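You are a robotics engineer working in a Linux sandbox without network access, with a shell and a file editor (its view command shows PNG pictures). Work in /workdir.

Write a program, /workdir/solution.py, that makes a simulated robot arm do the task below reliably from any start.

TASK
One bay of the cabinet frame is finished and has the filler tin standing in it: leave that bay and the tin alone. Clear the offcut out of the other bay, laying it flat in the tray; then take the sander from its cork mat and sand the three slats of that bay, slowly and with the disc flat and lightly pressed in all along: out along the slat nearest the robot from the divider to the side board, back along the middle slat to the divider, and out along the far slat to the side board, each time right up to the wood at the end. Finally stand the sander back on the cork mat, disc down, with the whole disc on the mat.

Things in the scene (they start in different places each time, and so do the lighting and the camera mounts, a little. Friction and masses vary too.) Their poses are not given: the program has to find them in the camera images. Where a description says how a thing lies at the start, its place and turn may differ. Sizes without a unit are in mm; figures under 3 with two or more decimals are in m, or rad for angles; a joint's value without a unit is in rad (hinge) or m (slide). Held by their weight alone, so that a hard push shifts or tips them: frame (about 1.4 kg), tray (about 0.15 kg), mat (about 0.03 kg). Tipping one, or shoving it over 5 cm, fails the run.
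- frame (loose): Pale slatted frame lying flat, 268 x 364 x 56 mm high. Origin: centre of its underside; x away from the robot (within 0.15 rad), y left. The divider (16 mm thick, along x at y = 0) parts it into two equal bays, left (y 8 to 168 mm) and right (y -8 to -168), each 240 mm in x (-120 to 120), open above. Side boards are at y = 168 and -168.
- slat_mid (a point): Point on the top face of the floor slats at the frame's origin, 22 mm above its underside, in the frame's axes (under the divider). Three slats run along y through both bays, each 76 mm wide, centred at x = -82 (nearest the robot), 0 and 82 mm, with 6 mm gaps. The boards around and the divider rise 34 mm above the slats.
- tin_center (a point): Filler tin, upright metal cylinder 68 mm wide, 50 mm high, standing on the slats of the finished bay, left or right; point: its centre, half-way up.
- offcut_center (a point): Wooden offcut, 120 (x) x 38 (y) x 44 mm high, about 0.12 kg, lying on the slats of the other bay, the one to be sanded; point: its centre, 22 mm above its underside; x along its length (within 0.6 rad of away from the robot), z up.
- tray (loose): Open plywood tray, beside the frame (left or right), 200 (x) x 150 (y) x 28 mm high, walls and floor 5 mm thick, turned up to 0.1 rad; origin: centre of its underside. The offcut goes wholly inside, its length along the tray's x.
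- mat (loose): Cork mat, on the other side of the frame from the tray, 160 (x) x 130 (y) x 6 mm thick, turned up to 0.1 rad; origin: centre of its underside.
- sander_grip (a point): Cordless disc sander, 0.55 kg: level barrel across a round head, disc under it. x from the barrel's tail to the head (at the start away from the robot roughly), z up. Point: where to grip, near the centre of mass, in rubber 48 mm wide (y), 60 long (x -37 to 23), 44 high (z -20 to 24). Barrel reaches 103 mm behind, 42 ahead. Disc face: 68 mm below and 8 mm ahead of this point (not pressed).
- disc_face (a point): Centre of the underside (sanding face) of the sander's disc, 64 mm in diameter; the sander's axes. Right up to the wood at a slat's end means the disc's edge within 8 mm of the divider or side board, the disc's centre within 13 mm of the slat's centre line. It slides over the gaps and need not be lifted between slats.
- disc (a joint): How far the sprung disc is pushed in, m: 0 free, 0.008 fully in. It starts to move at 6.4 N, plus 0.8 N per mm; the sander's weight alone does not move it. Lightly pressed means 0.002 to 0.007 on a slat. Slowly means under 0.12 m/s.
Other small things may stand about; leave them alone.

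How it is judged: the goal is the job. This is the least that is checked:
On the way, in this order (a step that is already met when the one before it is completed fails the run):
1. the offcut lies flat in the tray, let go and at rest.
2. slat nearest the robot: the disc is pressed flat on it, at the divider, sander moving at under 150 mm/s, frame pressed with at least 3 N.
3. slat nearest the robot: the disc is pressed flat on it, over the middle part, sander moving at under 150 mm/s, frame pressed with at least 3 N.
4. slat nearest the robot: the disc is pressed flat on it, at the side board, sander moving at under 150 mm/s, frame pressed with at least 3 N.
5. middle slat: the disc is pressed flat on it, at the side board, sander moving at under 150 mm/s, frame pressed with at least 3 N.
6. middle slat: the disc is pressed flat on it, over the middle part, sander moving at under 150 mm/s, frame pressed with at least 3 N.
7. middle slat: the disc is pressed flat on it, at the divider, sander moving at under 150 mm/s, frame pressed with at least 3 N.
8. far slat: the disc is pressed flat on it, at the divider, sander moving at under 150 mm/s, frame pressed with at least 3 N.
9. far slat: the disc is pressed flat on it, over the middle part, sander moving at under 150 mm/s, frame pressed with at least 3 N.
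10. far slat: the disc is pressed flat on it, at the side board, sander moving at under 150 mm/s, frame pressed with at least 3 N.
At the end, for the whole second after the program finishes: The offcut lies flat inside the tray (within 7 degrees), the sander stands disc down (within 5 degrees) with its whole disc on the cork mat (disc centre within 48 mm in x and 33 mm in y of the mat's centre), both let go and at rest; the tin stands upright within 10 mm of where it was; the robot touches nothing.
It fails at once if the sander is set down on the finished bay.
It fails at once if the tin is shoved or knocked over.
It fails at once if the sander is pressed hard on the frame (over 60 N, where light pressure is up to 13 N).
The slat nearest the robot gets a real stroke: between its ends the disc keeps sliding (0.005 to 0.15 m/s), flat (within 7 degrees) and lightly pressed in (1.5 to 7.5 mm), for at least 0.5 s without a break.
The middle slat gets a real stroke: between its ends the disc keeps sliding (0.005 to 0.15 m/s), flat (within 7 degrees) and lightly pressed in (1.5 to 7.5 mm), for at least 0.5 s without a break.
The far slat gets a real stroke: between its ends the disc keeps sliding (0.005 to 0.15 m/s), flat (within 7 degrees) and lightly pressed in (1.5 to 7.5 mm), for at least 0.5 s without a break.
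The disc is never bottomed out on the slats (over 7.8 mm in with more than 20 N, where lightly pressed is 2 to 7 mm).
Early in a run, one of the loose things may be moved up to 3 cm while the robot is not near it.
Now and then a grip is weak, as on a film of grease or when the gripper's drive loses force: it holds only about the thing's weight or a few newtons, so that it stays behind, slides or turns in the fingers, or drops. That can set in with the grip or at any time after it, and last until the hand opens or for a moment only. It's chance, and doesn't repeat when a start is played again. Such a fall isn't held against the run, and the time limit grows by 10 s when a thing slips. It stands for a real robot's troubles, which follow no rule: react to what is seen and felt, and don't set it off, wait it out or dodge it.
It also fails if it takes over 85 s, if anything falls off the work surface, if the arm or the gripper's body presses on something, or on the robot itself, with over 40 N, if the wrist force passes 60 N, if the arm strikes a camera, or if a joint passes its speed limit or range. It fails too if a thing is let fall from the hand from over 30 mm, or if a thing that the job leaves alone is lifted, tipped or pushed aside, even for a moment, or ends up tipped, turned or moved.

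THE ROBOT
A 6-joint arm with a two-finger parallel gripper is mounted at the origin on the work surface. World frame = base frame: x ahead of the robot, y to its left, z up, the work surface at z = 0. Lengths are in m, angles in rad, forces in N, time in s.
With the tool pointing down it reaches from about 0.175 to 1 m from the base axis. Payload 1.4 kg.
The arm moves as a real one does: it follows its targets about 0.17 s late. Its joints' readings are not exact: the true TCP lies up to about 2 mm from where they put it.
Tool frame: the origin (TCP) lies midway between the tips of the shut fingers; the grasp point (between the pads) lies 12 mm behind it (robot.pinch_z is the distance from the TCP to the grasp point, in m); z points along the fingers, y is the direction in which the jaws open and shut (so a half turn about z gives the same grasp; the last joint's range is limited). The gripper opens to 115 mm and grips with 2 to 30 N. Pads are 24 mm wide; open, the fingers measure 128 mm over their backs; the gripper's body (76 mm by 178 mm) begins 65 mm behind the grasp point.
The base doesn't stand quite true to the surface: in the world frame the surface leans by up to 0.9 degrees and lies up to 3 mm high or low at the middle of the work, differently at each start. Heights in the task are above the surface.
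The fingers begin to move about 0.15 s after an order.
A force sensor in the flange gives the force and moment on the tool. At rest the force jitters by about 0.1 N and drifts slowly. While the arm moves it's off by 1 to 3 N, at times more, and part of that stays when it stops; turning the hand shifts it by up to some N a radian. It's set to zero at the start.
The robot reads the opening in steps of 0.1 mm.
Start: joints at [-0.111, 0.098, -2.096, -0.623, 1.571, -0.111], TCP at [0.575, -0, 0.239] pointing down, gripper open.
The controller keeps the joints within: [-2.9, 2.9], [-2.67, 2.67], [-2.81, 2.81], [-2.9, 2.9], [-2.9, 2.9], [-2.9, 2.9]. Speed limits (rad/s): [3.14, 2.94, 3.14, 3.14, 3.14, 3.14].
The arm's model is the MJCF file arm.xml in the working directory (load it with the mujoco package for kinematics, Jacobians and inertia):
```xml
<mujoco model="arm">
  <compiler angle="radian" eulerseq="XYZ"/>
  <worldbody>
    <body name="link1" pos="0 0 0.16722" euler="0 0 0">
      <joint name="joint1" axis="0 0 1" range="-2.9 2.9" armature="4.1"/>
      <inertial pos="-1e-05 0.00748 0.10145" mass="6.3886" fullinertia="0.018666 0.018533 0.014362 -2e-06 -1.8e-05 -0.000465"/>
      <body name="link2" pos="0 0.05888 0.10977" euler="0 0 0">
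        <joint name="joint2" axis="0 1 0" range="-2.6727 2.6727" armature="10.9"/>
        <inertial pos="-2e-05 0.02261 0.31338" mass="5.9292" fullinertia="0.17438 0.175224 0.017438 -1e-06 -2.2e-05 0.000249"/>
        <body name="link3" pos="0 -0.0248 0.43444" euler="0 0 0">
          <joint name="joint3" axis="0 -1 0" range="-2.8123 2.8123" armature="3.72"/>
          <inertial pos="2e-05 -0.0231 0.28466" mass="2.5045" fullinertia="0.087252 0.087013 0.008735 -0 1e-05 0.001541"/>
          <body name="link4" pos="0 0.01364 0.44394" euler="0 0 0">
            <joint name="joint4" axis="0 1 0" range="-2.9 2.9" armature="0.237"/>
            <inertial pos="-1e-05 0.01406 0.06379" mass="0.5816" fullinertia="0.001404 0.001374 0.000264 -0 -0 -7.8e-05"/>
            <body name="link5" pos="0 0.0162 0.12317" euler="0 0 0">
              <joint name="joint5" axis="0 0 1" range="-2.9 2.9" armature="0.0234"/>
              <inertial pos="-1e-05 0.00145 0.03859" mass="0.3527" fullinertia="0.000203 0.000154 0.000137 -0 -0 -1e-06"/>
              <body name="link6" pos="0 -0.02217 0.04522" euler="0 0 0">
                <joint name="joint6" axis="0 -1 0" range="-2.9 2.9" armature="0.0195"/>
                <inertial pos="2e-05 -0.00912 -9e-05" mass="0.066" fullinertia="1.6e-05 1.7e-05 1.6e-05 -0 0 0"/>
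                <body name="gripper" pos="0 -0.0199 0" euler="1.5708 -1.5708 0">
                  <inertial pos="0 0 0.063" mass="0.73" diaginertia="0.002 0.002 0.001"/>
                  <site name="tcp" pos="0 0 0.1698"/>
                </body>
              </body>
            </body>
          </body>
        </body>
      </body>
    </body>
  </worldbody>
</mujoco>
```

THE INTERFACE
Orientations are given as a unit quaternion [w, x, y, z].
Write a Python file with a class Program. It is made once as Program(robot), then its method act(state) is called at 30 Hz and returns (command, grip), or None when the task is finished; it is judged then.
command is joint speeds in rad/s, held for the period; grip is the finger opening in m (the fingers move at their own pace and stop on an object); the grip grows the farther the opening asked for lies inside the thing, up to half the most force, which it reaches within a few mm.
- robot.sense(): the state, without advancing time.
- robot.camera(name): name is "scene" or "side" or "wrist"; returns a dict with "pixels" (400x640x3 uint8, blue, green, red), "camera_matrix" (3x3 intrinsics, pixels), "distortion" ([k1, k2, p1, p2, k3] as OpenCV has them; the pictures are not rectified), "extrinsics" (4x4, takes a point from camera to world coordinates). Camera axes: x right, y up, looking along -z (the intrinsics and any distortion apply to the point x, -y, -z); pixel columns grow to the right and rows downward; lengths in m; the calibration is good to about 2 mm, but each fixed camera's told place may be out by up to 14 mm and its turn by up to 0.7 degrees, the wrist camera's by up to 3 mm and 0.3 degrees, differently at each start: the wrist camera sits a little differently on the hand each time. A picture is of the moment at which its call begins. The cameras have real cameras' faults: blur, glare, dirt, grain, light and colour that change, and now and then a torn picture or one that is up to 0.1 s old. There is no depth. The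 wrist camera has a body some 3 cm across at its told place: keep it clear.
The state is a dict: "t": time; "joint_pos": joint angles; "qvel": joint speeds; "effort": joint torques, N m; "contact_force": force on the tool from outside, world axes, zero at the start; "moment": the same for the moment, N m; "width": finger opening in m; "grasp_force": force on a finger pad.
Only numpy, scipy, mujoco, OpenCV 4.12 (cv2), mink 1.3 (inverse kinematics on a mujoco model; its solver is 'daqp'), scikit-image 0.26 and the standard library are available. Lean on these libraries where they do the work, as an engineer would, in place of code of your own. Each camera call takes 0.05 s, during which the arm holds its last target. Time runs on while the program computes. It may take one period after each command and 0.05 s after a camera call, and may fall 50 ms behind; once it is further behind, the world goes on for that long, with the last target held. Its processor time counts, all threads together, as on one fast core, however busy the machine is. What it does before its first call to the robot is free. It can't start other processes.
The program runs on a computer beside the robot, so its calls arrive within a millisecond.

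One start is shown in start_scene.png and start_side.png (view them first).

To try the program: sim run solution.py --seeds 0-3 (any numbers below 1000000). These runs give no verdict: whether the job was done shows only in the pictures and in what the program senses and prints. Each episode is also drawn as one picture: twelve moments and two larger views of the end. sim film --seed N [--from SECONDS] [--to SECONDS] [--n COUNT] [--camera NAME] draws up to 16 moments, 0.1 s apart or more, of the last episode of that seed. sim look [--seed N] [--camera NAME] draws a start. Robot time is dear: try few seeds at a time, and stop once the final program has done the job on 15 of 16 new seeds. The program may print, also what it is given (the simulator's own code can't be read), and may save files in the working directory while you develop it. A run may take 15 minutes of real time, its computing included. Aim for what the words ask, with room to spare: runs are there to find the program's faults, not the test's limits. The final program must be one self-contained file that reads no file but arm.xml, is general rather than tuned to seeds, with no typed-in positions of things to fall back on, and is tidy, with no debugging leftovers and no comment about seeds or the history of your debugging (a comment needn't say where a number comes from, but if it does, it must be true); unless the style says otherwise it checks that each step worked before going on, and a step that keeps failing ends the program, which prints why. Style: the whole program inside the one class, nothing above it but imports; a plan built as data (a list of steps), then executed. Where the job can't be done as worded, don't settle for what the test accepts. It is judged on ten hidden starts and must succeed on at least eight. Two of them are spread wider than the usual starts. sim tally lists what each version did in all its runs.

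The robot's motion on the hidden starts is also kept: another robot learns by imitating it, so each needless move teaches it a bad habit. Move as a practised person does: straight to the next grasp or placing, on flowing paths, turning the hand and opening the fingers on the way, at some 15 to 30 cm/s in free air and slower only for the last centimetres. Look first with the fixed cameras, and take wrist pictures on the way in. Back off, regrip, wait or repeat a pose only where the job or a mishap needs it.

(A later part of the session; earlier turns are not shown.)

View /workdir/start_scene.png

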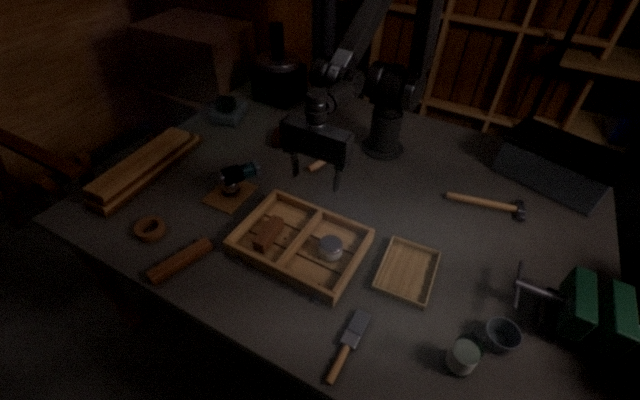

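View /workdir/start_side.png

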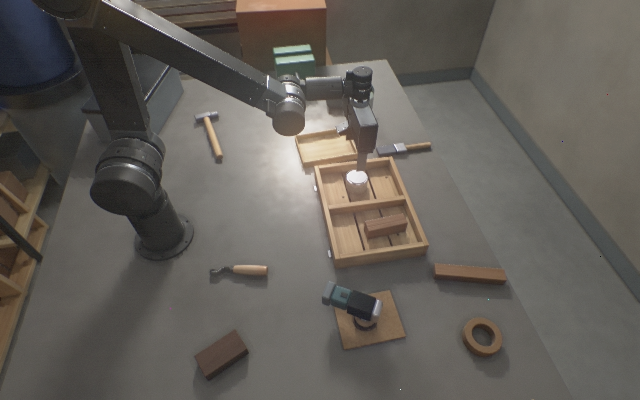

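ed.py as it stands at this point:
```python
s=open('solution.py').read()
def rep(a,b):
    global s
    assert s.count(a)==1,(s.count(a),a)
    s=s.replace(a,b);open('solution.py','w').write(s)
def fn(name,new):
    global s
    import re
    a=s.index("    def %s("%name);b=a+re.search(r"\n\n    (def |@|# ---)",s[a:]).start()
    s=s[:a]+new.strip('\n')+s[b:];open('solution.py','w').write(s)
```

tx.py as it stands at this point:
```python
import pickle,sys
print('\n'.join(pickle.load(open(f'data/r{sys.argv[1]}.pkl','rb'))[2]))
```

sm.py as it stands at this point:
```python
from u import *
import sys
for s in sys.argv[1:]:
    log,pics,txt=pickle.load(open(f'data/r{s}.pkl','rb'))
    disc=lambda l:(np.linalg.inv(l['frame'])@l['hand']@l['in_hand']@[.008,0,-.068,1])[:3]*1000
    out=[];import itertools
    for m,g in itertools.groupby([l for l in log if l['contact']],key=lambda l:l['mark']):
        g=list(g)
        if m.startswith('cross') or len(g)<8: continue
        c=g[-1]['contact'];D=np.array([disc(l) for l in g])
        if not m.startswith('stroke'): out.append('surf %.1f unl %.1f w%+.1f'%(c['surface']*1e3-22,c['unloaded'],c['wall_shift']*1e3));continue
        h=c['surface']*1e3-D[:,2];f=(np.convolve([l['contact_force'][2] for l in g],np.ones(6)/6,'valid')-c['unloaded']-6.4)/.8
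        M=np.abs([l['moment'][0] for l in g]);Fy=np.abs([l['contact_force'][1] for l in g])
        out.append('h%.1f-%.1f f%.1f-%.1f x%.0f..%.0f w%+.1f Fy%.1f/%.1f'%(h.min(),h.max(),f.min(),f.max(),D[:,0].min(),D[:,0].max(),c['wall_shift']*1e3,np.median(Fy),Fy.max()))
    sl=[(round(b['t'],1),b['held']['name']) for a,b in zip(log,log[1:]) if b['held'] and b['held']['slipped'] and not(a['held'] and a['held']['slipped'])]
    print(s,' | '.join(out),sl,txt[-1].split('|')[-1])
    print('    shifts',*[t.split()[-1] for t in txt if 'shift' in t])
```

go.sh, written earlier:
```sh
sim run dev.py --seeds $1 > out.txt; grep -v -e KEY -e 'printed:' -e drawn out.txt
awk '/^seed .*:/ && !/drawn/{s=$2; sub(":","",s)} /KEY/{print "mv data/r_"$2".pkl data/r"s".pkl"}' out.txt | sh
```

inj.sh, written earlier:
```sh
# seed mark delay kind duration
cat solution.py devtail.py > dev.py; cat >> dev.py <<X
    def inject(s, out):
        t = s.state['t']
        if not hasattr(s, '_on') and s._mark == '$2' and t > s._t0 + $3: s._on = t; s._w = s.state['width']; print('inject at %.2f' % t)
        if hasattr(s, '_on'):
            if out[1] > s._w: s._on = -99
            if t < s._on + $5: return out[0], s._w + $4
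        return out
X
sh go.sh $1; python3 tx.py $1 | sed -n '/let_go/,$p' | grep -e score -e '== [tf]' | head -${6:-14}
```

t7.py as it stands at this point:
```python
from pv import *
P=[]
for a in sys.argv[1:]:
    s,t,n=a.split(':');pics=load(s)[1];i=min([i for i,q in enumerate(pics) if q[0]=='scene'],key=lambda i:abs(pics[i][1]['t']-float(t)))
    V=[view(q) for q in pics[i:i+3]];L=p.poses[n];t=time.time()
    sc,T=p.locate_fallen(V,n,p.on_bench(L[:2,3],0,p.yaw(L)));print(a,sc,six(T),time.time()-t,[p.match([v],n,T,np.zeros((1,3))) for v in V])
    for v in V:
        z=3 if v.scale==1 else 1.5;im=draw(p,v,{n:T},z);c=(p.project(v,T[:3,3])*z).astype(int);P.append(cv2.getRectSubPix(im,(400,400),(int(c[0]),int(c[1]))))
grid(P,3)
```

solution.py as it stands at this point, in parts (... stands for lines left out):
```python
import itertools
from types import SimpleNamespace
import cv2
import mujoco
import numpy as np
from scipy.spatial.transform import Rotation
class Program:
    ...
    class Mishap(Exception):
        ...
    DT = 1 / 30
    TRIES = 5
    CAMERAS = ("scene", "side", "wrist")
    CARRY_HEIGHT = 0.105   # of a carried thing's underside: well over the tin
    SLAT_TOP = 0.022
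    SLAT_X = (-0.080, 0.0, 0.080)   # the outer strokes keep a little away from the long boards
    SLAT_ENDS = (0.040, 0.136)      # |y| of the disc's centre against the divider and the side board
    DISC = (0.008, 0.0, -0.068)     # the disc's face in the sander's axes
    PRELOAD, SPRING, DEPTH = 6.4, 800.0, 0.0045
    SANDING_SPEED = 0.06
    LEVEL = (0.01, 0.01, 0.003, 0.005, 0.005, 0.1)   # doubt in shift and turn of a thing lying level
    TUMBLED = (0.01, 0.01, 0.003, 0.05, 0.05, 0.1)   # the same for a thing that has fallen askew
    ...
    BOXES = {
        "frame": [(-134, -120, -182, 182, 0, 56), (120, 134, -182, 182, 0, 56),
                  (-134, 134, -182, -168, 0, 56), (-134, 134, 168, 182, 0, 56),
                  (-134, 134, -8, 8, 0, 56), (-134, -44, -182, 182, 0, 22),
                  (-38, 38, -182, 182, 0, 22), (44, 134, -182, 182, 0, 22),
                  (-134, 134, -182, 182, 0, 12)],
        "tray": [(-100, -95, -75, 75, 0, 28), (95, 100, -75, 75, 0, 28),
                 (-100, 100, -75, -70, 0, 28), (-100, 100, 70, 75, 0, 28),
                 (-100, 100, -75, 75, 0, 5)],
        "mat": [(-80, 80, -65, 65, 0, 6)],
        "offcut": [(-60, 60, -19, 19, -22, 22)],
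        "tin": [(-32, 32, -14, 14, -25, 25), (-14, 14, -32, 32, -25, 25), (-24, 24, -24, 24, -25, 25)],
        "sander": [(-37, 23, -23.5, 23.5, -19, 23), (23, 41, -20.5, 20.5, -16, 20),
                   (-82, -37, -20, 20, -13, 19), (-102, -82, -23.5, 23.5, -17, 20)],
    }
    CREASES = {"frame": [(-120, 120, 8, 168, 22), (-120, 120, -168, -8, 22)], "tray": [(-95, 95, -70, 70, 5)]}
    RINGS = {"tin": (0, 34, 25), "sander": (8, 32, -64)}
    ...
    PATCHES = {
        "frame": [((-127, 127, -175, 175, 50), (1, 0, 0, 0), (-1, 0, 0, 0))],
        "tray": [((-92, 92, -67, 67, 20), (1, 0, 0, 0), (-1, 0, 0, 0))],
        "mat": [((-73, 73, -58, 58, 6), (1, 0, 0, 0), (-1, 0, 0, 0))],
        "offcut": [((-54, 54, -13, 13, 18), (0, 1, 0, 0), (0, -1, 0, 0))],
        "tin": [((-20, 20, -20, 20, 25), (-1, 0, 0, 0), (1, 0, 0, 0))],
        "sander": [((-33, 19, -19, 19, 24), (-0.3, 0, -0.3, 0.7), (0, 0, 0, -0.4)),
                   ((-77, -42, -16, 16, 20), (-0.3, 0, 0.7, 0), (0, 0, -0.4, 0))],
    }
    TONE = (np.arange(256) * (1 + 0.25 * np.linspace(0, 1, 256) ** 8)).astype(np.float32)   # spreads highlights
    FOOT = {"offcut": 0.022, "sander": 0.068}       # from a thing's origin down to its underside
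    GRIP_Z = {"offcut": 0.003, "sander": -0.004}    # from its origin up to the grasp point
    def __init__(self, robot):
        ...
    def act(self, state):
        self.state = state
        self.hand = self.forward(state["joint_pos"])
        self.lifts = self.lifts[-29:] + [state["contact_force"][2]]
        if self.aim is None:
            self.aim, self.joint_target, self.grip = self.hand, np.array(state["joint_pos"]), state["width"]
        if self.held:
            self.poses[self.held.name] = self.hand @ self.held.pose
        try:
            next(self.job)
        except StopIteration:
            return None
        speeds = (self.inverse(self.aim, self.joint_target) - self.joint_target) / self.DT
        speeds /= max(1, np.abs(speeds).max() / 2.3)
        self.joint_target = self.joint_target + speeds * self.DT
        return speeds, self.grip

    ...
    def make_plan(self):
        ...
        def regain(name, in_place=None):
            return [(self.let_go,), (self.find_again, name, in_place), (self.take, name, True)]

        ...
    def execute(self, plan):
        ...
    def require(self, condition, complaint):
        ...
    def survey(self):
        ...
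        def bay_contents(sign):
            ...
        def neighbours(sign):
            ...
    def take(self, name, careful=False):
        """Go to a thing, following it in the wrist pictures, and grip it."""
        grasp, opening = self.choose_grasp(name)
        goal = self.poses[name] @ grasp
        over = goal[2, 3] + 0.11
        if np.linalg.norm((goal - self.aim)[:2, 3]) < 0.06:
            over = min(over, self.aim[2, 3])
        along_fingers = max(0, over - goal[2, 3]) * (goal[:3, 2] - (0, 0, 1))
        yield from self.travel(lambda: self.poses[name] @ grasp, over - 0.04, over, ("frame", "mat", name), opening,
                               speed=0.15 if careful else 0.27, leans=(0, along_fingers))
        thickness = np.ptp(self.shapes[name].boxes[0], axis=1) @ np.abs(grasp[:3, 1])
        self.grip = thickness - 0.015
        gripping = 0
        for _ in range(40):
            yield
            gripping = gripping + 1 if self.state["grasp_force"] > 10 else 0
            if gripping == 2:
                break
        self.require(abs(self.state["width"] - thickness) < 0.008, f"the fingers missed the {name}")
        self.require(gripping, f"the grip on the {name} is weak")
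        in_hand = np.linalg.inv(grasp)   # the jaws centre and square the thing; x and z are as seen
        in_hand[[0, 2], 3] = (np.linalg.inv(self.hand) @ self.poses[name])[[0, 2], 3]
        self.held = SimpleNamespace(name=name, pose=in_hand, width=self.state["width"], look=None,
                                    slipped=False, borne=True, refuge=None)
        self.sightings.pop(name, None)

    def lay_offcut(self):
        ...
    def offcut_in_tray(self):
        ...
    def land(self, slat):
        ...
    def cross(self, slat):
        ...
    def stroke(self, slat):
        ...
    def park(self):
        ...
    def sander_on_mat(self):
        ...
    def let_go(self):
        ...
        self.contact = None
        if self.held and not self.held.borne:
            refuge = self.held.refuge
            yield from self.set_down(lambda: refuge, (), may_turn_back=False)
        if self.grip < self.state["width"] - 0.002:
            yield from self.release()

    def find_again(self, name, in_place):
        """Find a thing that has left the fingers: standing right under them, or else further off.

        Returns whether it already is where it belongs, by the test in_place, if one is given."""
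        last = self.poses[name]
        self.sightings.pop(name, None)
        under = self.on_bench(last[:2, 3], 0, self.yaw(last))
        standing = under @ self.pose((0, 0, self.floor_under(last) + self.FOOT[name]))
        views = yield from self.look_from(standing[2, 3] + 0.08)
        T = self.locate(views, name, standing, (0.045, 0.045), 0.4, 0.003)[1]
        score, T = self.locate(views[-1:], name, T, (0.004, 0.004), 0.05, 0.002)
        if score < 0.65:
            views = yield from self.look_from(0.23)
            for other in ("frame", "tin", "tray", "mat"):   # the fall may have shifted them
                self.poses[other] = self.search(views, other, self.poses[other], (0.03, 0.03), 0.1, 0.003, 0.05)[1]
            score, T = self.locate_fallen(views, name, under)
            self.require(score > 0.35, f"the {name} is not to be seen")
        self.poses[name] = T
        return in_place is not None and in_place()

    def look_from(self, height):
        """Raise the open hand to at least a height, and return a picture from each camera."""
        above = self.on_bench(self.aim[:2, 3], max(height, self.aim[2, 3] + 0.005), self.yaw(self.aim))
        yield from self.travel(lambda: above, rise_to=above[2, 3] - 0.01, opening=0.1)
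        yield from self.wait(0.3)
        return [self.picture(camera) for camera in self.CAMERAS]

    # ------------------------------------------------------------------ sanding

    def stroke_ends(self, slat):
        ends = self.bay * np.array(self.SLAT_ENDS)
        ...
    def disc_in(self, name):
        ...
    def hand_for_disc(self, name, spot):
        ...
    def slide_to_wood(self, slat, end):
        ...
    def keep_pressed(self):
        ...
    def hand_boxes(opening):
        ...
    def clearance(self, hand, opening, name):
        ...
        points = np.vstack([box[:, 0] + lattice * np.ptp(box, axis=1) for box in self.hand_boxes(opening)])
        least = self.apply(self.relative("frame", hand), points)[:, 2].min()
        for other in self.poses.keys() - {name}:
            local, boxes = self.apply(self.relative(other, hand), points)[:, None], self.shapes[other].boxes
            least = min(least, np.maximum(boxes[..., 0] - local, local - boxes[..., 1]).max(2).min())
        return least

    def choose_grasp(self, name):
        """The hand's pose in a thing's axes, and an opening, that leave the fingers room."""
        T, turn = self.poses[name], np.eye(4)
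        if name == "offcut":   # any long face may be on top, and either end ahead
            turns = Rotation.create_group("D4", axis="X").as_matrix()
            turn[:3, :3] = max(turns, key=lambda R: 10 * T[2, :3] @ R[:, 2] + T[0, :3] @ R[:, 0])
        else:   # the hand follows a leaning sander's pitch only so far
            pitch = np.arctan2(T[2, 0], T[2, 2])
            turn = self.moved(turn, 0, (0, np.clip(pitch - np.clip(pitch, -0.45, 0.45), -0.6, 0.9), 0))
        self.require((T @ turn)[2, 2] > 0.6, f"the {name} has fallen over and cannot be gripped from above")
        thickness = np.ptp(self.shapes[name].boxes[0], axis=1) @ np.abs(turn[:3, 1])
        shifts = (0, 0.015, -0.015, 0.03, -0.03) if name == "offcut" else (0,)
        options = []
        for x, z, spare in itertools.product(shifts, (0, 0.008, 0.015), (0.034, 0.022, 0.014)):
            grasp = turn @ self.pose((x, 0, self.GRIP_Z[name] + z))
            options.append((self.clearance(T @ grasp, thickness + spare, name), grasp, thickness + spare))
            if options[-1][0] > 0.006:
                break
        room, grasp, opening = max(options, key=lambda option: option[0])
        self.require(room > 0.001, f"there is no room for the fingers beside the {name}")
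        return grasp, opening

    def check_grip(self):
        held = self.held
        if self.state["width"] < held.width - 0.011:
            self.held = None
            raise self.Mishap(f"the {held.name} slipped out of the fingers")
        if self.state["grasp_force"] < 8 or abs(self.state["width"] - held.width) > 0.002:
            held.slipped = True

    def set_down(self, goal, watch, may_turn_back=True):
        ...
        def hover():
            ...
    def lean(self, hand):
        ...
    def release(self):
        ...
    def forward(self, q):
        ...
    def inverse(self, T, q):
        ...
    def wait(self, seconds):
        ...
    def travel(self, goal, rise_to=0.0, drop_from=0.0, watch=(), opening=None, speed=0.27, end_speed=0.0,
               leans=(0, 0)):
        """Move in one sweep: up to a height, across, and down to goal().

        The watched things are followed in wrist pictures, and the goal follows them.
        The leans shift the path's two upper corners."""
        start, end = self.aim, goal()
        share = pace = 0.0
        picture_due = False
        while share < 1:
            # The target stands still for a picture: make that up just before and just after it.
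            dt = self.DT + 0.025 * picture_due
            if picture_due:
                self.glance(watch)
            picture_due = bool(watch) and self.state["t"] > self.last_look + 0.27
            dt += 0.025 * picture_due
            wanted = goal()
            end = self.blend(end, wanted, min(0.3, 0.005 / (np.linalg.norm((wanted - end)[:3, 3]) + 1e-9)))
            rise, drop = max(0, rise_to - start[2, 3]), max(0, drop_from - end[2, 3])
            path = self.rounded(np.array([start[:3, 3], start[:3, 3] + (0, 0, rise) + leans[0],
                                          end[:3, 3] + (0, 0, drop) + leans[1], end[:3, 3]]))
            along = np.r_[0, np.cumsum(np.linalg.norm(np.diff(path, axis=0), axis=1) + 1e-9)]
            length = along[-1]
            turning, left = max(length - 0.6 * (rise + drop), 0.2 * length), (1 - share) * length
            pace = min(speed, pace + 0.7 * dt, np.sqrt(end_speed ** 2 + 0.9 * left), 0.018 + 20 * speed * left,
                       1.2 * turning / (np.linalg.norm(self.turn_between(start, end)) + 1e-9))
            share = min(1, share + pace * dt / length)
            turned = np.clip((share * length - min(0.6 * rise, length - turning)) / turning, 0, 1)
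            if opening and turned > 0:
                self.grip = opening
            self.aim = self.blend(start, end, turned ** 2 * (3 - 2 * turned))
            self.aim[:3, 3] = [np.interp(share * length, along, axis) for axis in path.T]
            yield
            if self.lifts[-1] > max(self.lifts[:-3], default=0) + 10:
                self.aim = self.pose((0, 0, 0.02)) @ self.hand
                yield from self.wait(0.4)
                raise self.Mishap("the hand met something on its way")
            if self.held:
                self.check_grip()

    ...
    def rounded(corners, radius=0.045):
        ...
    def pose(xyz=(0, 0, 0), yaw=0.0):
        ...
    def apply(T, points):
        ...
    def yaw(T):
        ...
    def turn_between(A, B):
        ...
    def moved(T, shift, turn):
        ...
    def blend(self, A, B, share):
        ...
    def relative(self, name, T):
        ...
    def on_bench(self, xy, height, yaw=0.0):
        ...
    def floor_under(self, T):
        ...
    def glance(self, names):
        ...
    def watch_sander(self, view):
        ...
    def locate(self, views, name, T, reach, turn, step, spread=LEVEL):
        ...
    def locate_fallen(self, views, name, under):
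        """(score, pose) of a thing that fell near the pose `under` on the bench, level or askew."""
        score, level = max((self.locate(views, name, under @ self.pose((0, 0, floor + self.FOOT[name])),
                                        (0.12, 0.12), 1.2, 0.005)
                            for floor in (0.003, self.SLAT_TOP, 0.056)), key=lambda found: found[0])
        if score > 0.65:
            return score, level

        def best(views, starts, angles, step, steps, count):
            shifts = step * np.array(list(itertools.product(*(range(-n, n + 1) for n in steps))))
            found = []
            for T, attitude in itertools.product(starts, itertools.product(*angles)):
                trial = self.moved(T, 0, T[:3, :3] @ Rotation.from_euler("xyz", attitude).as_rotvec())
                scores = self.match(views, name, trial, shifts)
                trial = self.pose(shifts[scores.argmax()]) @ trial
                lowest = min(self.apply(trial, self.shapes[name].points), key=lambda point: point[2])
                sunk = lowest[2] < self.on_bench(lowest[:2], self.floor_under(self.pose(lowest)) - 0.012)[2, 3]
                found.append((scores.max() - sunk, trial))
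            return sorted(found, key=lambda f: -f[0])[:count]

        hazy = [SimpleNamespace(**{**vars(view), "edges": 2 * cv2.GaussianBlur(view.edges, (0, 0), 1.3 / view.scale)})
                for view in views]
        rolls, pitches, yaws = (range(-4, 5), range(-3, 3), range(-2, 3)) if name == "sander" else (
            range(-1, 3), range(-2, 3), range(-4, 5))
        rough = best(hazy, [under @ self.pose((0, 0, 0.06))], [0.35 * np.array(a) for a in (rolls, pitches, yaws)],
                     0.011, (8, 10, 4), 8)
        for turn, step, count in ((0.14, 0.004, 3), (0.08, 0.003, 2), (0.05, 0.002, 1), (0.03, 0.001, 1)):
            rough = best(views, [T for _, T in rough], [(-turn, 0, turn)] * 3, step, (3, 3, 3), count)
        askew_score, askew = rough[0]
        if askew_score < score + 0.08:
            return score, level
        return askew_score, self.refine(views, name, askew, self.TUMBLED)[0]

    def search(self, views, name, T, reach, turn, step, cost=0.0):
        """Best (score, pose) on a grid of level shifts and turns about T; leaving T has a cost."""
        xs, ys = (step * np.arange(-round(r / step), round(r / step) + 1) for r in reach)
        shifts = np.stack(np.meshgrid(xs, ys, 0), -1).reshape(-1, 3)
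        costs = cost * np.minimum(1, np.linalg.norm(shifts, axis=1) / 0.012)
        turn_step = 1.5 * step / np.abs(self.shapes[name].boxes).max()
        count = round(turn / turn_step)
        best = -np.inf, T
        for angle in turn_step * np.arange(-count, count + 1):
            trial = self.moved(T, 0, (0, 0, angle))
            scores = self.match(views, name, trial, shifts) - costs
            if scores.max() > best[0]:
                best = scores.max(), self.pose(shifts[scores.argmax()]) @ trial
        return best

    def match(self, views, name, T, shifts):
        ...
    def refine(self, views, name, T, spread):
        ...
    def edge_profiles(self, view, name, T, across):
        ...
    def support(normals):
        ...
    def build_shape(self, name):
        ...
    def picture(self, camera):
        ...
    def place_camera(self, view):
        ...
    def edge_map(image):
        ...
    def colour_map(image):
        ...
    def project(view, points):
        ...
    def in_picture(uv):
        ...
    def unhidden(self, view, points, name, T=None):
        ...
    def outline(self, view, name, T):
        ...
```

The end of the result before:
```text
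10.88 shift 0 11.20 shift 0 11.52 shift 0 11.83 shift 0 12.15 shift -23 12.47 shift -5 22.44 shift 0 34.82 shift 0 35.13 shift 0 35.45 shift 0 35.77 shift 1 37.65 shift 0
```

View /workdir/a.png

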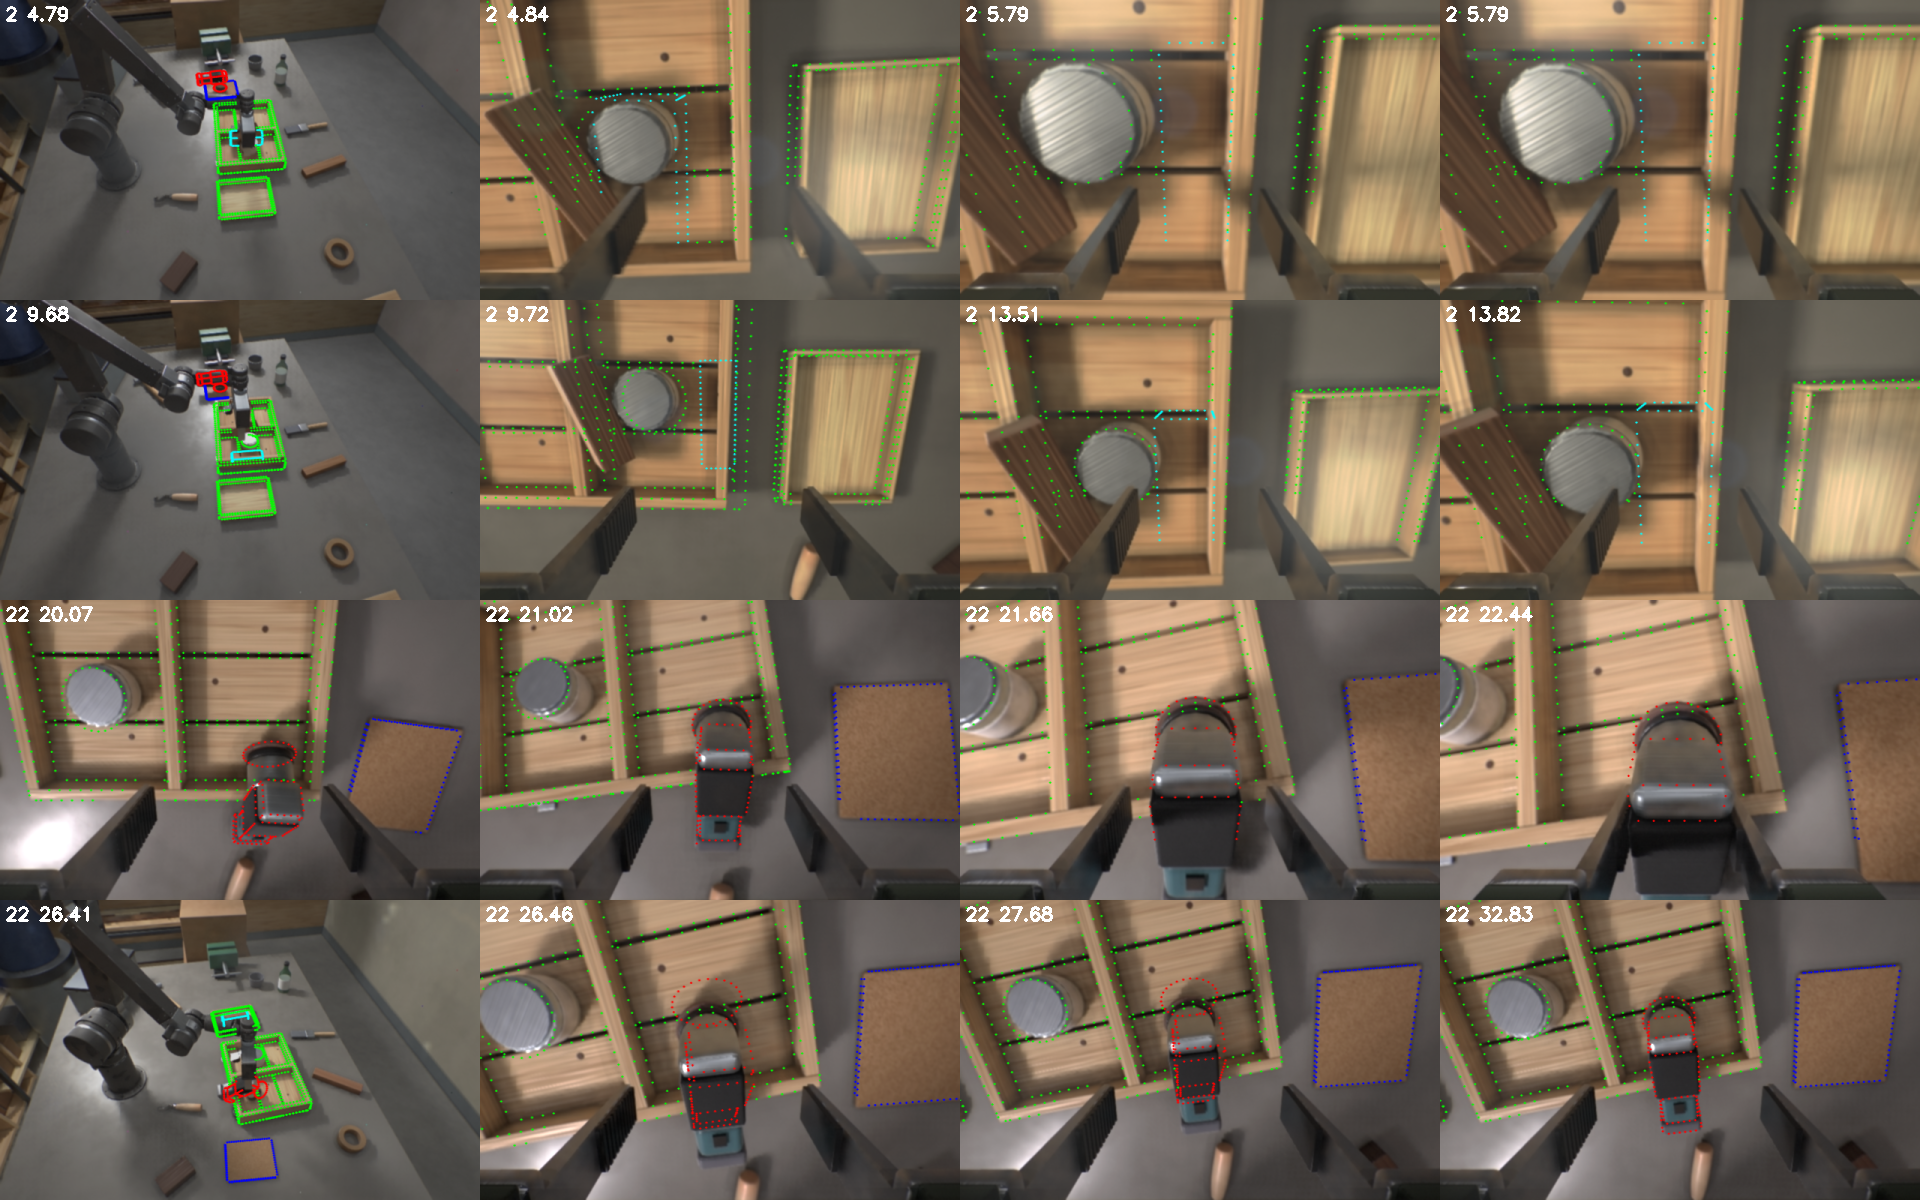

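```bash
cd /workdir; python3 - <<'E'
from ed import *
fn("find_again",'''
    def find_again(self, name, in_place):
        """Find a thing that has left the fingers: standing right under them, or else further off.

        Returns whether it already is where it belongs, by the test in_place, if one is given."""
        last = self.poses[name]
        self.sightings.clear()
        under = self.on_bench(last[:2, 3], 0, self.yaw(last))
        T = under @ self.pose((0, 0, self.floor_under(last) + self.FOOT[name]))
        standing = np.linalg.norm((last - self.aim)[:2, 3]) < 0.04
        if standing:
            views = yield from self.look_from(self.aim[:2, 3], T[2, 3] + 0.08)
            overall, T = self.locate(views, name, T, (0.045, 0.045), 0.4, 0.003)
            close_up, T = self.locate(views[-1:], name, T, (0.004, 0.004), 0.05, 0.002)
            standing = overall > 0.45 and close_up > 0.65
        if not standing:
            views = yield from self.look_from(last[:2, 3], 0.24)
            for other in ("frame", "tin", "tray", "mat"):   # the fall may have shifted them
                self.poses[other] = self.search(views, other, self.poses[other], (0.03, 0.03), 0.1, 0.003, 0.05)[1]
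            for view, other in itertools.product(views, ("frame", "tray")):
                self.rub_out(view, other)
            score, T = self.locate_fallen(views, name, under)
            self.require(score > 0.3, f"the {name} is not to be seen")
        self.poses[name] = T
        return in_place is not None and in_place()
''')
fn("look_from",'''
    def look_from(self, xy, height):
        """Raise the open hand to at least a height over a place, and return a picture from each camera."""
        above = self.on_bench(xy, max(height, self.aim[2, 3] + 0.005), self.yaw(self.aim))
        yield from self.travel(lambda: above, rise_to=above[2, 3] - 0.01, opening=0.11)
        yield from self.wait(0.3)
        return [self.picture(camera) for camera in self.CAMERAS]
''')
rep('''    def search(self,''','''    def rub_out(self, view, name):
        """Blank a known thing's edges in a view, so that they are not taken for another's."""
        points, uv, normals = self.outline(view, name, self.poses[name])
        half = normals[:, ::-1] * (-1, 1) * 0.007 * view.K[0, 0] / np.linalg.norm(points - view.eye, axis=1)[:, None]
        dashes = np.round(view.scale * np.stack([uv - half, uv + half], axis=1)).astype(np.int32)
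        cv2.polylines(view.edges, list(dashes), False, (0, 0), 2)

    def search(self,''')
rep('''        if self.held:
            self.poses[self.held.name] =''','''        if self.held and state["grasp_force"] > 0:
            self.poses[self.held.name] =''')
rep('''        self.held = SimpleNamespace(name=name, pose=in_hand, width=self.state["width"], look=None,
                                    slipped=False, borne=True, refuge=None)''','''        self.held = SimpleNamespace(name=name, pose=in_hand, width=thickness, misfit=misfit, look=None,
                                    slipped=False, borne=True, refuge=None)''')
rep('''        self.require(abs(self.state["width"] - thickness) < 0.008, f"the fingers missed the {name}")''','''        misfit = abs(self.state["width"] - thickness)
        self.require(misfit < 0.008, f"the fingers missed the {name}")''')
rep("held.width) > 0.002:","held.width) > held.misfit + 0.002:")
E
sh inj.sh 2 lay_offcut 0.65 0.004 0.3 8; sh inj.sh 3 lay_offcut 0.3 0.004 0.3 8;  sh inj.sh 5 park 1.9 0.004 0.3 8;ls -t pics | head -3
```

```text
seed 2: ran (21.94 s, 11.43 s of it while the program computed)
  peaks (forces smoothed over 0.04 s; joint_speed as a share of its limit): {'wrist_N': 4.06, 'joint_speed': 0.27}
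    inject at 3.54
    4.3 s, clear the offcut: the offcut slipped out of the fingers
    6.0 s, clear the offcut: there is no room for the fingers beside the offcut
    9.8 s, clear the offcut: there is no room for the fingers beside the offcut
    13.7 s, clear the offcut: there is no room for the fingers beside the offcut
    17.7 s, clear the offcut: there is no room for the fingers beside the offcut
    Stopped: could not clear the offcut in 5 tries.
1 run
4.26 == find_againoff
6.03 offcut 443.0 199.8 26.5 0.1 -0.1 -90.1 | 0.23 10.2 score 0.14
6.03 offcut 521.5 52.7 46.3 0.2 -0.1 18.1 | 0.32 22.6 score 0.49
6.03 offcut 520.9 73.9 78.0 0.1 -0.1 -5.5 | 0.36 22.2 score 0.41
6.03 == takeoff
6.03 == find_againoff
9.76 offcut 477.1 61.2 26.6 0.1 -0.1 -6.5 | 0.27 8.1 score 0.48
9.76 offcut 526.9 54.6 46.4 0.1 -0.1 16.2 | 0.34 23.3 score 0.52
seed 3: ran (34.79 s, 0.74 s of it while the program computed)
  peaks (forces smoothed over 0.04 s; joint_speed as a share of its limit): {'wrist_N': 7.74, 'joint_speed': 0.34}
    inject at 3.22
    3.4 s, clear the offcut: the offcut is slipping in the fingers
    3.8 s, clear the offcut: the offcut slipped out of the fingers
    Job done.
1 run
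4.20 == find_againoff
4.67 offcut 581.7 -178.7 42.1 0.1 -0.2 -7.8 | 0.54 40.9 score 0.55
4.67 offcut 581.7 -178.6 40.3 0.1 -0.2 -7.8 | 0.53 16.5 score 0.78
4.67 == takeoff
9.85 == takesan
33.33 sander 429.7 245.1 71.8 0.1 -0.3 3.0 | 0.55 14.1 score 0.76
seed 5: ran (47.21 s, 11.36 s of it while the program computed)
  peaks (forces smoothed over 0.04 s; joint_speed as a share of its limit): {'wrist_N': 7.77, 'joint_speed': 0.49}
    inject at 25.60
    26.3 s, park the sander: the sander slipped out of the fingers
    27.8 s, park the sander: the sander has fallen over and cannot be gripped from above
    Job done.
1 run
26.32 == find_againsan
27.82 sander 419.3 -168.2 67.9 0.5 0.0 20.1 | 0.35 46.1 score 0.21
27.82 sander 441.0 -131.3 87.7 0.5 0.1 33.4 | 0.33 50.3 score 0.23
27.82 sander 395.0 -249.6 120.0 0.5 0.0 29.6 | 0.38 39.4 score 0.12
27.82 == takesan
27.82 == find_againsan
34.33 sander 327.9 -211.1 67.4 0.5 -0.0 42.3 | 0.30 44.1 score 0.41
34.33 sander 339.6 -211.4 85.5 0.5 0.0 43.3 | 0.28 46.6 score 0.37
film_35_5.png
film_34_3.png
film_33_2.png
```

```bash
cd /workdir; cp data/r2.pkl data/rD2.pkl; cp data/r5.pkl data/rD5.pkl; sed -i 's/L=p.poses\[n\];t=time.time()/L=p.poses[n];t=time.time();[p.rub_out(v,o) for v in V for o in ("frame","tray")]/' t7.py; OMP_NUM_THREADS=1 python3 t7.py D2:6:offcut D5:27.8:sander D5:34.3:sander; python3 tx.py 5 | tail -32 | grep -v -e frame -e mat
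```

View /workdir/a.png

View /workdir/pics/film_35_5.png

```text
D2:6:offcut 0.8753795127073923 [522.48  56.    68.4   41.87  -2.72  15.96] 2.7642159461975098 [array([1.1322]), array([0.6566]), array([0.7532])]
D5:27.8:sander 0.3230734318494797 [ 375.02 -241.89   35.38  -82.38  -12.53  -10.45] 5.367623567581177 [array([0.3005]), array([0.2886]), array([0.3503])]
D5:34.3:sander 0.8998966912428538 [ 336.01 -200.67   61.56   13.68  -27.37   28.77] 5.7439398765563965 [array([0.4703]), array([0.9831]), array([1.1015])]
27.82 == find_againsan
34.33 sander 327.9 -211.1 67.4 0.5 -0.0 42.3 | 0.30 44.1 score 0.41
34.33 sander 339.6 -211.4 85.5 0.5 0.0 43.3 | 0.28 46.6 score 0.37
34.33 sander 472.9 -146.3 118.8 0.6 -0.0 11.9 | 0.32 43.4 score 0.15
34.33 sander 336.0 -200.7 61.6 -0.5 -30.4 25.6 | 0.49 87.3
34.33 == takesan
40.07 sander 335.9 -200.6 60.8 -0.5 -30.3 24.7 | 0.45 16.1
40.38 sander 335.9 -200.6 60.4 -0.5 -30.2 24.7 | 0.47 18.2
40.70 sander 336.9 -200.7 61.0 -0.5 -30.3 24.8 | 0.53 24.1
41.02 sander 337.8 -201.5 62.8 -0.5 -30.3 23.2 | 0.49 16.1
41.33 sander 338.2 -201.1 63.3 -0.5 -30.3 23.6 | 0.55 18.3
41.65 sander 337.5 -201.1 64.9 -0.4 -30.4 24.0 | 0.55 10.0
42.40 == park
42.43 shift 0
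42.75 shift 0
43.07 shift 0
43.38 shift 0
43.70 shift 0
44.65 == release
45.72 sander 454.6 -206.2 68.1 0.2 -0.2 2.4 | 0.57 18.5 score 0.91
```

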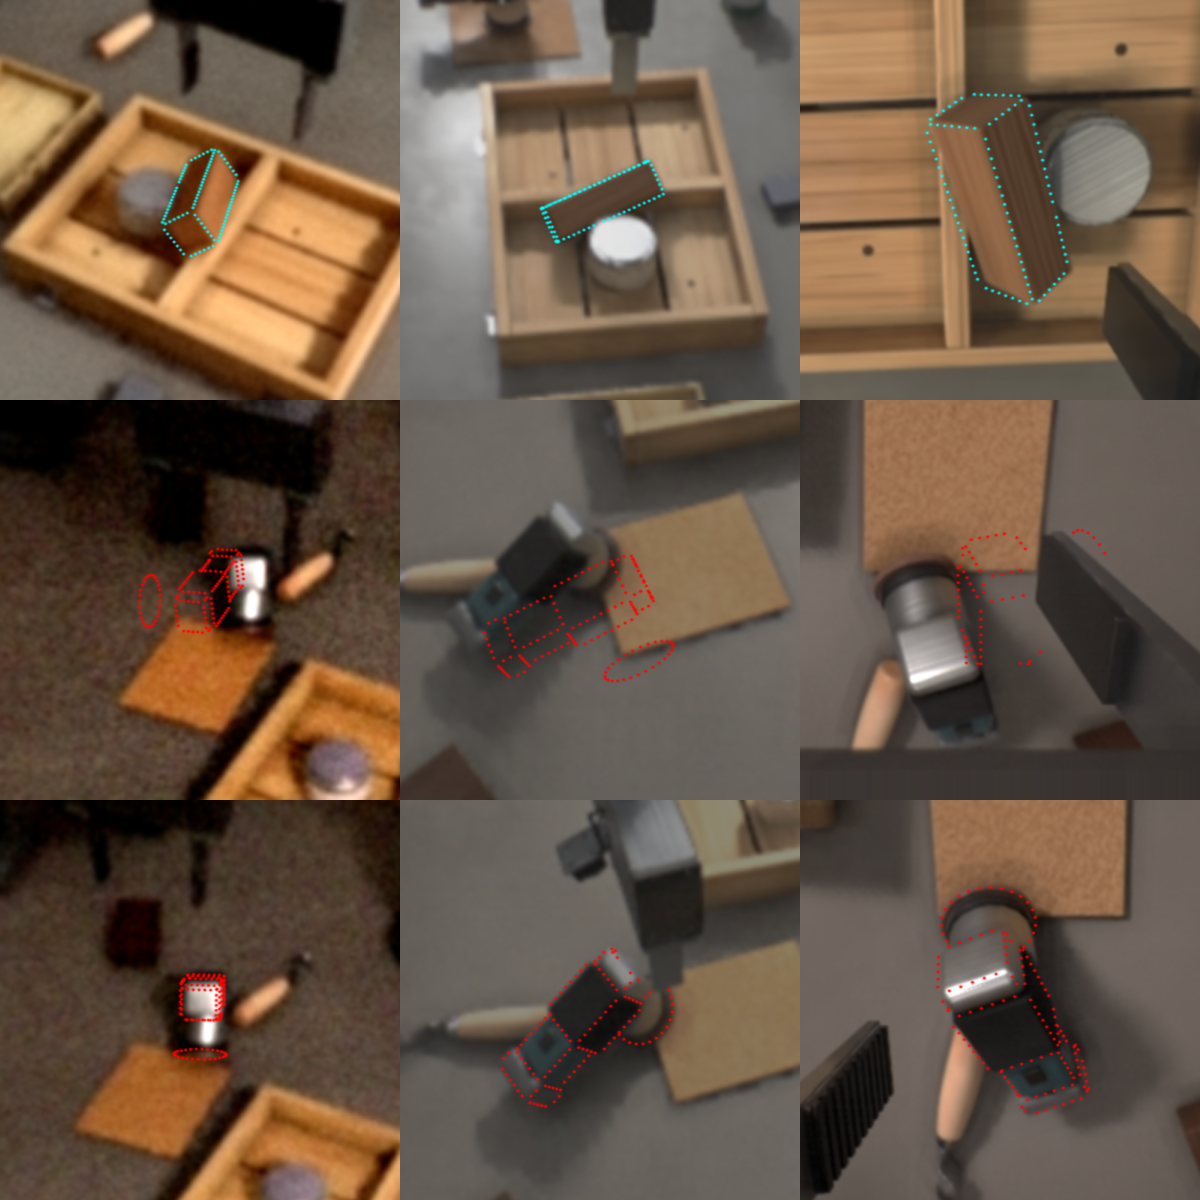

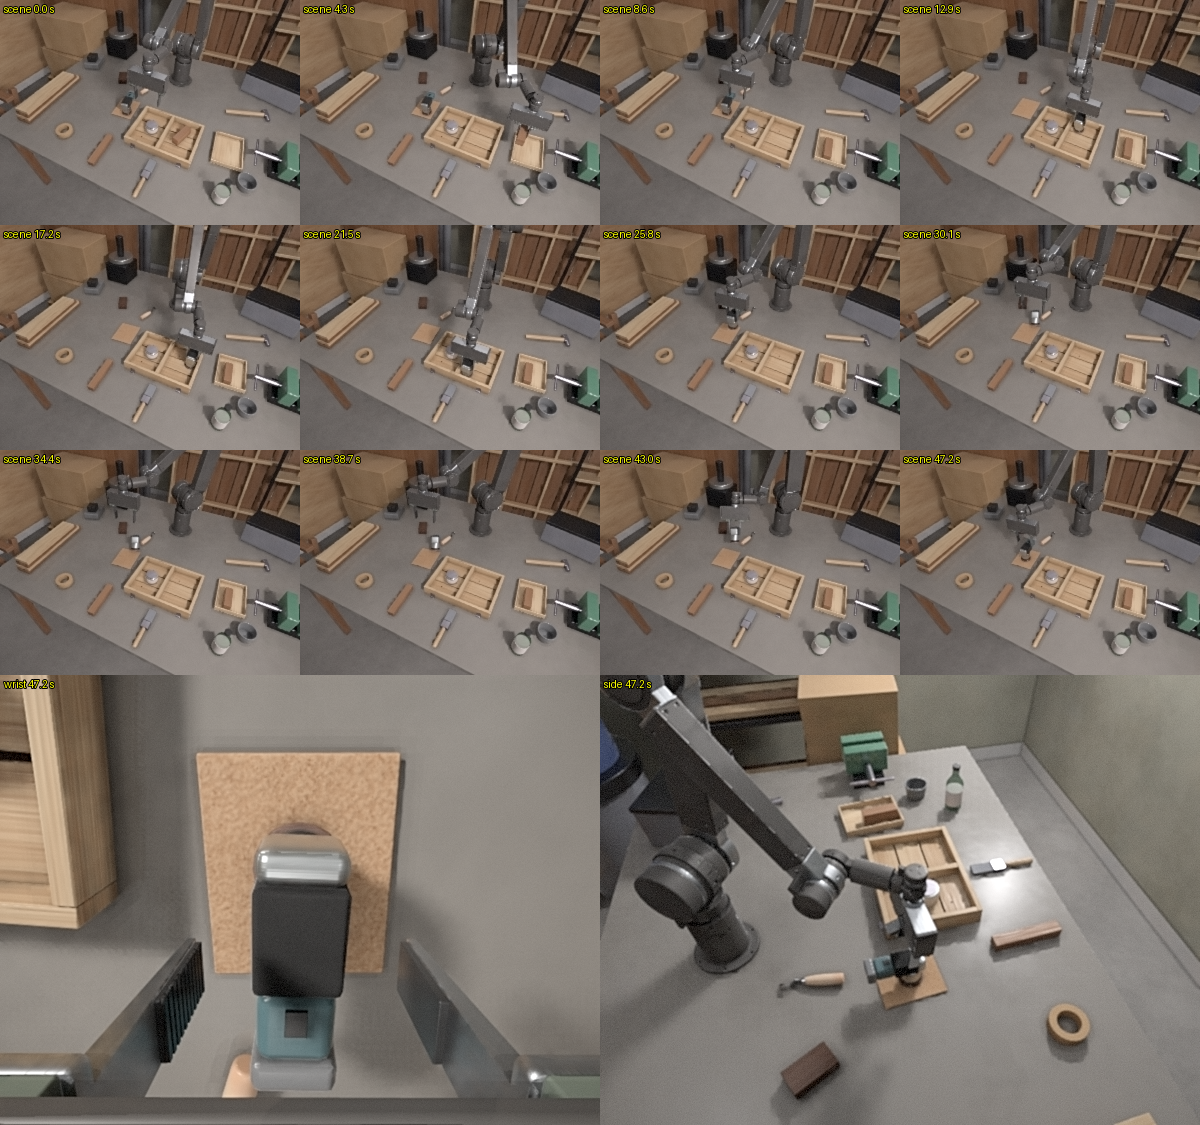

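```bash
cd /workdir; python3 - <<'E'
from ed import *
fn("choose_grasp",'''
    def choose_grasp(self, name):
        """A pose of the hand in a thing's axes that leaves the fingers room, its thickness there, and an opening."""
        T = self.poses[name]
        if name == "offcut":   # any long face may be on top, and either end ahead
            turns, shifts = Rotation.create_group("D4", axis="X").as_rotvec(), (0, 0.02, -0.02, 0.045, -0.045)
        else:   # the hand follows a leaning sander's pitch only so far
            pitch = np.arctan2(T[2, 0], T[2, 2])
            turns, shifts = [(0, np.clip(pitch - np.clip(pitch, -0.45, 0.45), -0.6, 0.9), 0)], (0,)
        turns = sorted((self.moved(np.eye(4), 0, turn) for turn in turns), key=lambda R: -(T @ R)[2, 2])
        turns = [R for R in turns if (T @ R)[2, 2] > 0.6 and (name == "sander" or (T @ R)[0, 0] >= 0)]
        self.require(turns, f"the {name} has fallen over and cannot be gripped from above")
        options = []
        for x, turn, z, spare in itertools.product(shifts, turns, (0, 0.008, 0.015), (0.034, 0.022, 0.014)):
            grasp = turn @ self.pose((x, 0, self.GRIP_Z[name] + z))
            thickness = np.ptp(self.shapes[name].boxes[0], axis=1) @ np.abs(turn[:3, 1])
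            options.append((self.clearance(T @ grasp, thickness + spare, name), grasp, thickness, thickness + spare))
            if options[-1][0] > 0.006:
                break
        room, *choice = max(options, key=lambda option: option[0])
        self.require(room > 0.001, f"there is no room for the fingers beside the {name}")
        return choice
''')
rep("grasp, opening = self.choose_grasp(name)","grasp, thickness, opening = self.choose_grasp(name)")
rep('''        thickness = np.ptp(self.shapes[name].boxes[0], axis=1) @ np.abs(grasp[:3, 1])
''','')
rep('''        rough = best(hazy, [under @ self.pose((0, 0, 0.06))], [0.35 * np.array(a) for a in (rolls, pitches, yaws)],
                     0.011, (8, 10, 4), 8)''','''        middle = under @ self.pose((self.shapes[name].boxes[:, 0].mean(), 0, 0.06))
        rough = best(hazy, [middle], [0.35 * np.array(a) for a in (rolls, pitches, yaws)], 0.012, (9, 9, 3), 8)''')
E
sh inj.sh 2 lay_offcut 0.65 0.004 0.3 8; cat solution.py devtail.py > dev.py; sh go.sh 100-107; python3 sm.py $(seq 100 107)
```

```text
seed 2: ran (37.19 s, 3.64 s of it while the program computed)
  peaks (forces smoothed over 0.04 s; joint_speed as a share of its limit): {'wrist_N': 7.57, 'joint_speed': 0.43}
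    inject at 3.64
    4.4 s, clear the offcut: the offcut slipped out of the fingers
    Job done.
1 run
4.36 == find_againoff
6.12 offcut 442.6 201.0 26.6 0.1 -0.1 -89.3 | 0.22 10.4 score 0.14
6.12 offcut 516.2 52.9 45.3 0.2 -0.1 21.2 | 0.32 16.9 score 0.49
6.12 offcut 513.6 74.7 77.4 0.1 -0.1 -5.3 | 0.36 21.4 score 0.41
6.12 == takeoff
14.13 == takesan
35.72 sander 476.7 434.2 74.9 0.2 -0.3 -4.0 | 0.60 16.7 score 0.73
seed 100: ran (30.17 s, 0.81 s of it while the program computed)
  peaks (forces smoothed over 0.04 s; joint_speed as a share of its limit): {'wrist_N': 10.66, 'joint_speed': 0.27}
    Job done.
seed 101: ran (29.49 s, 0.79 s of it while the program computed)
  peaks (forces smoothed over 0.04 s; joint_speed as a share of its limit): {'wrist_N': 7.79, 'joint_speed': 0.27}
    Job done.
seed 102: ran (29.77 s, 0.86 s of it while the program computed)
  peaks (forces smoothed over 0.04 s; joint_speed as a share of its limit): {'wrist_N': 8.61, 'joint_speed': 0.26}
    Job done.
seed 103: ran (28.92 s, 0.91 s of it while the program computed)
  peaks (forces smoothed over 0.04 s; joint_speed as a share of its limit): {'wrist_N': 10.9, 'joint_speed': 0.23}
    Job done.
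seed 104: ran (29.72 s, 0.82 s of it while the program computed)
  peaks (forces smoothed over 0.04 s; joint_speed as a share of its limit): {'wrist_N': 13.11, 'joint_speed': 0.27}
    Job done.
seed 105: ran (30.22 s, 0.82 s of it while the program computed)
  peaks (forces smoothed over 0.04 s; joint_speed as a share of its limit): {'wrist_N': 9.35, 'joint_speed': 0.29}
    Job done.
seed 106: ran (29.83 s, 0.8 s of it while the program computed)
  peaks (forces smoothed over 0.04 s; joint_speed as a share of its limit): {'wrist_N': 11.44, 'joint_speed': 0.3}
    Job done.
seed 107: ran (29.89 s, 0.86 s of it while the program computed)
  peaks (forces smoothed over 0.04 s; joint_speed as a share of its limit): {'wrist_N': 10.65, 'joint_speed': 0.26}
    Job done.
8 run
100 surf -0.2 unl -4.7 w-0.3 | h3.7-4.6 f3.9-5.6 x-79..-78 w+0.1 Fy2.5/5.6 | h3.6-4.4 f3.8-5.4 x-4..2 w-0.3 Fy2.9/6.5 | h4.2-4.9 f3.7-4.6 x75..81 w+0.0 Fy2.3/5.4 []  0.52 13.5 score 0.76
    shifts 0 0 0 0 0 0 0 0 0 0 0 0 0 0 0 0 0 0 0 0 0 0 0 0
101 surf 0.7 unl -4.9 w+1.0 | h4.1-5.3 f4.0-5.1 x-80..-79 w+1.5 Fy2.0/6.1 | h3.5-4.6 f3.9-5.4 x-4..1 w+0.6 Fy2.4/5.8 | h3.3-4.1 f4.3-5.8 x76..81 w+0.7 Fy2.3/5.1 []  0.55 16.1 score 0.83
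    shifts 0 0 0 1 0 0 1 0 0 0 0 0 0 0 1 1 1 1 0
102 surf 0.1 unl -5.0 w+0.0 | h4.3-5.0 f3.9-5.3 x-80..-79 w-0.3 Fy2.7/6.0 | h3.8-4.8 f3.2-5.1 x-4..1 w-0.2 Fy2.4/6.4 | h4.0-4.9 f3.0-4.9 x75..81 w-1.0 Fy2.7/6.2 []  0.48 15.4 score 0.67
    shifts 0 0 0 0 0 0 0 0 0 0 0 0 0 0 0 0 0 0 0 0 0 0
103 surf -2.7 unl -5.7 w+0.7 | h4.3-4.9 f4.4-5.6 x-80..-79 w+0.3 Fy3.2/6.0 | h3.9-4.3 f4.3-5.6 x-5..1 w+0.8 Fy2.9/7.0 | h3.5-4.4 f4.4-5.5 x75..81 w+0.4 Fy3.3/6.2 []  0.53 13.5 score 0.80
    shifts 0 0 0 0 0 0 0 0 0 0 0 0 0 0 0 0 0 0
104 surf 1.0 unl -4.2 w-0.6 | h4.2-4.5 f4.1-5.4 x-78..-78 w-0.3 Fy2.4/5.4 | h4.4-4.8 f3.5-4.7 x-5..2 w-0.8 Fy2.4/5.7 | h4.5-5.1 f3.4-5.1 x75..82 w-0.7 Fy2.7/6.1 []  0.53 14.5 score 0.81
    shifts 0 0 0 0 0 0 0 0 0 0 0 0 0 0 0 0 0 0 0 0 0 0
105 surf -1.6 unl -4.8 w+2.5 | h4.2-4.7 f4.2-5.3 x-79..-78 w+2.2 Fy2.3/6.2 | h4.3-4.7 f3.4-5.1 x-4..2 w+2.0 Fy2.3/6.0 | h4.2-5.0 f3.8-5.1 x77..82 w+1.2 Fy2.2/5.3 []  0.51 15.0 score 0.81
    shifts 0 0 0 0 0 0 0 0 0 0 0 0 0 0 0 0 0 0 0 0 0 0
106 surf -2.0 unl -4.0 w-0.0 | h4.2-5.0 f3.9-5.0 x-78..-78 w-0.3 Fy2.1/5.1 | h4.4-4.6 f3.6-5.0 x-4..2 w-0.0 Fy2.6/5.4 | h3.6-4.5 f4.0-5.2 x75..82 w-0.4 Fy2.0/4.9 []  0.54 14.3 score 0.84
    shifts 0 0 0 0 0 0 0 0 0 0 0 0 0 0 0 0 0 0 0
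107 surf 0.6 unl -4.3 w+0.4 | h3.7-4.6 f3.6-5.3 x-78..-78 w+0.7 Fy1.7/5.5 | h4.6-5.2 f3.3-4.8 x-4..2 w-0.0 Fy2.9/6.1 | h4.4-5.1 f3.0-4.6 x76..83 w-0.0 Fy1.9/5.8 []  0.45 10.0 score 0.73
    shifts 0 0 0 0 0 0 1 0 0 0 0 0 0 0 0 0 0 0 0
```

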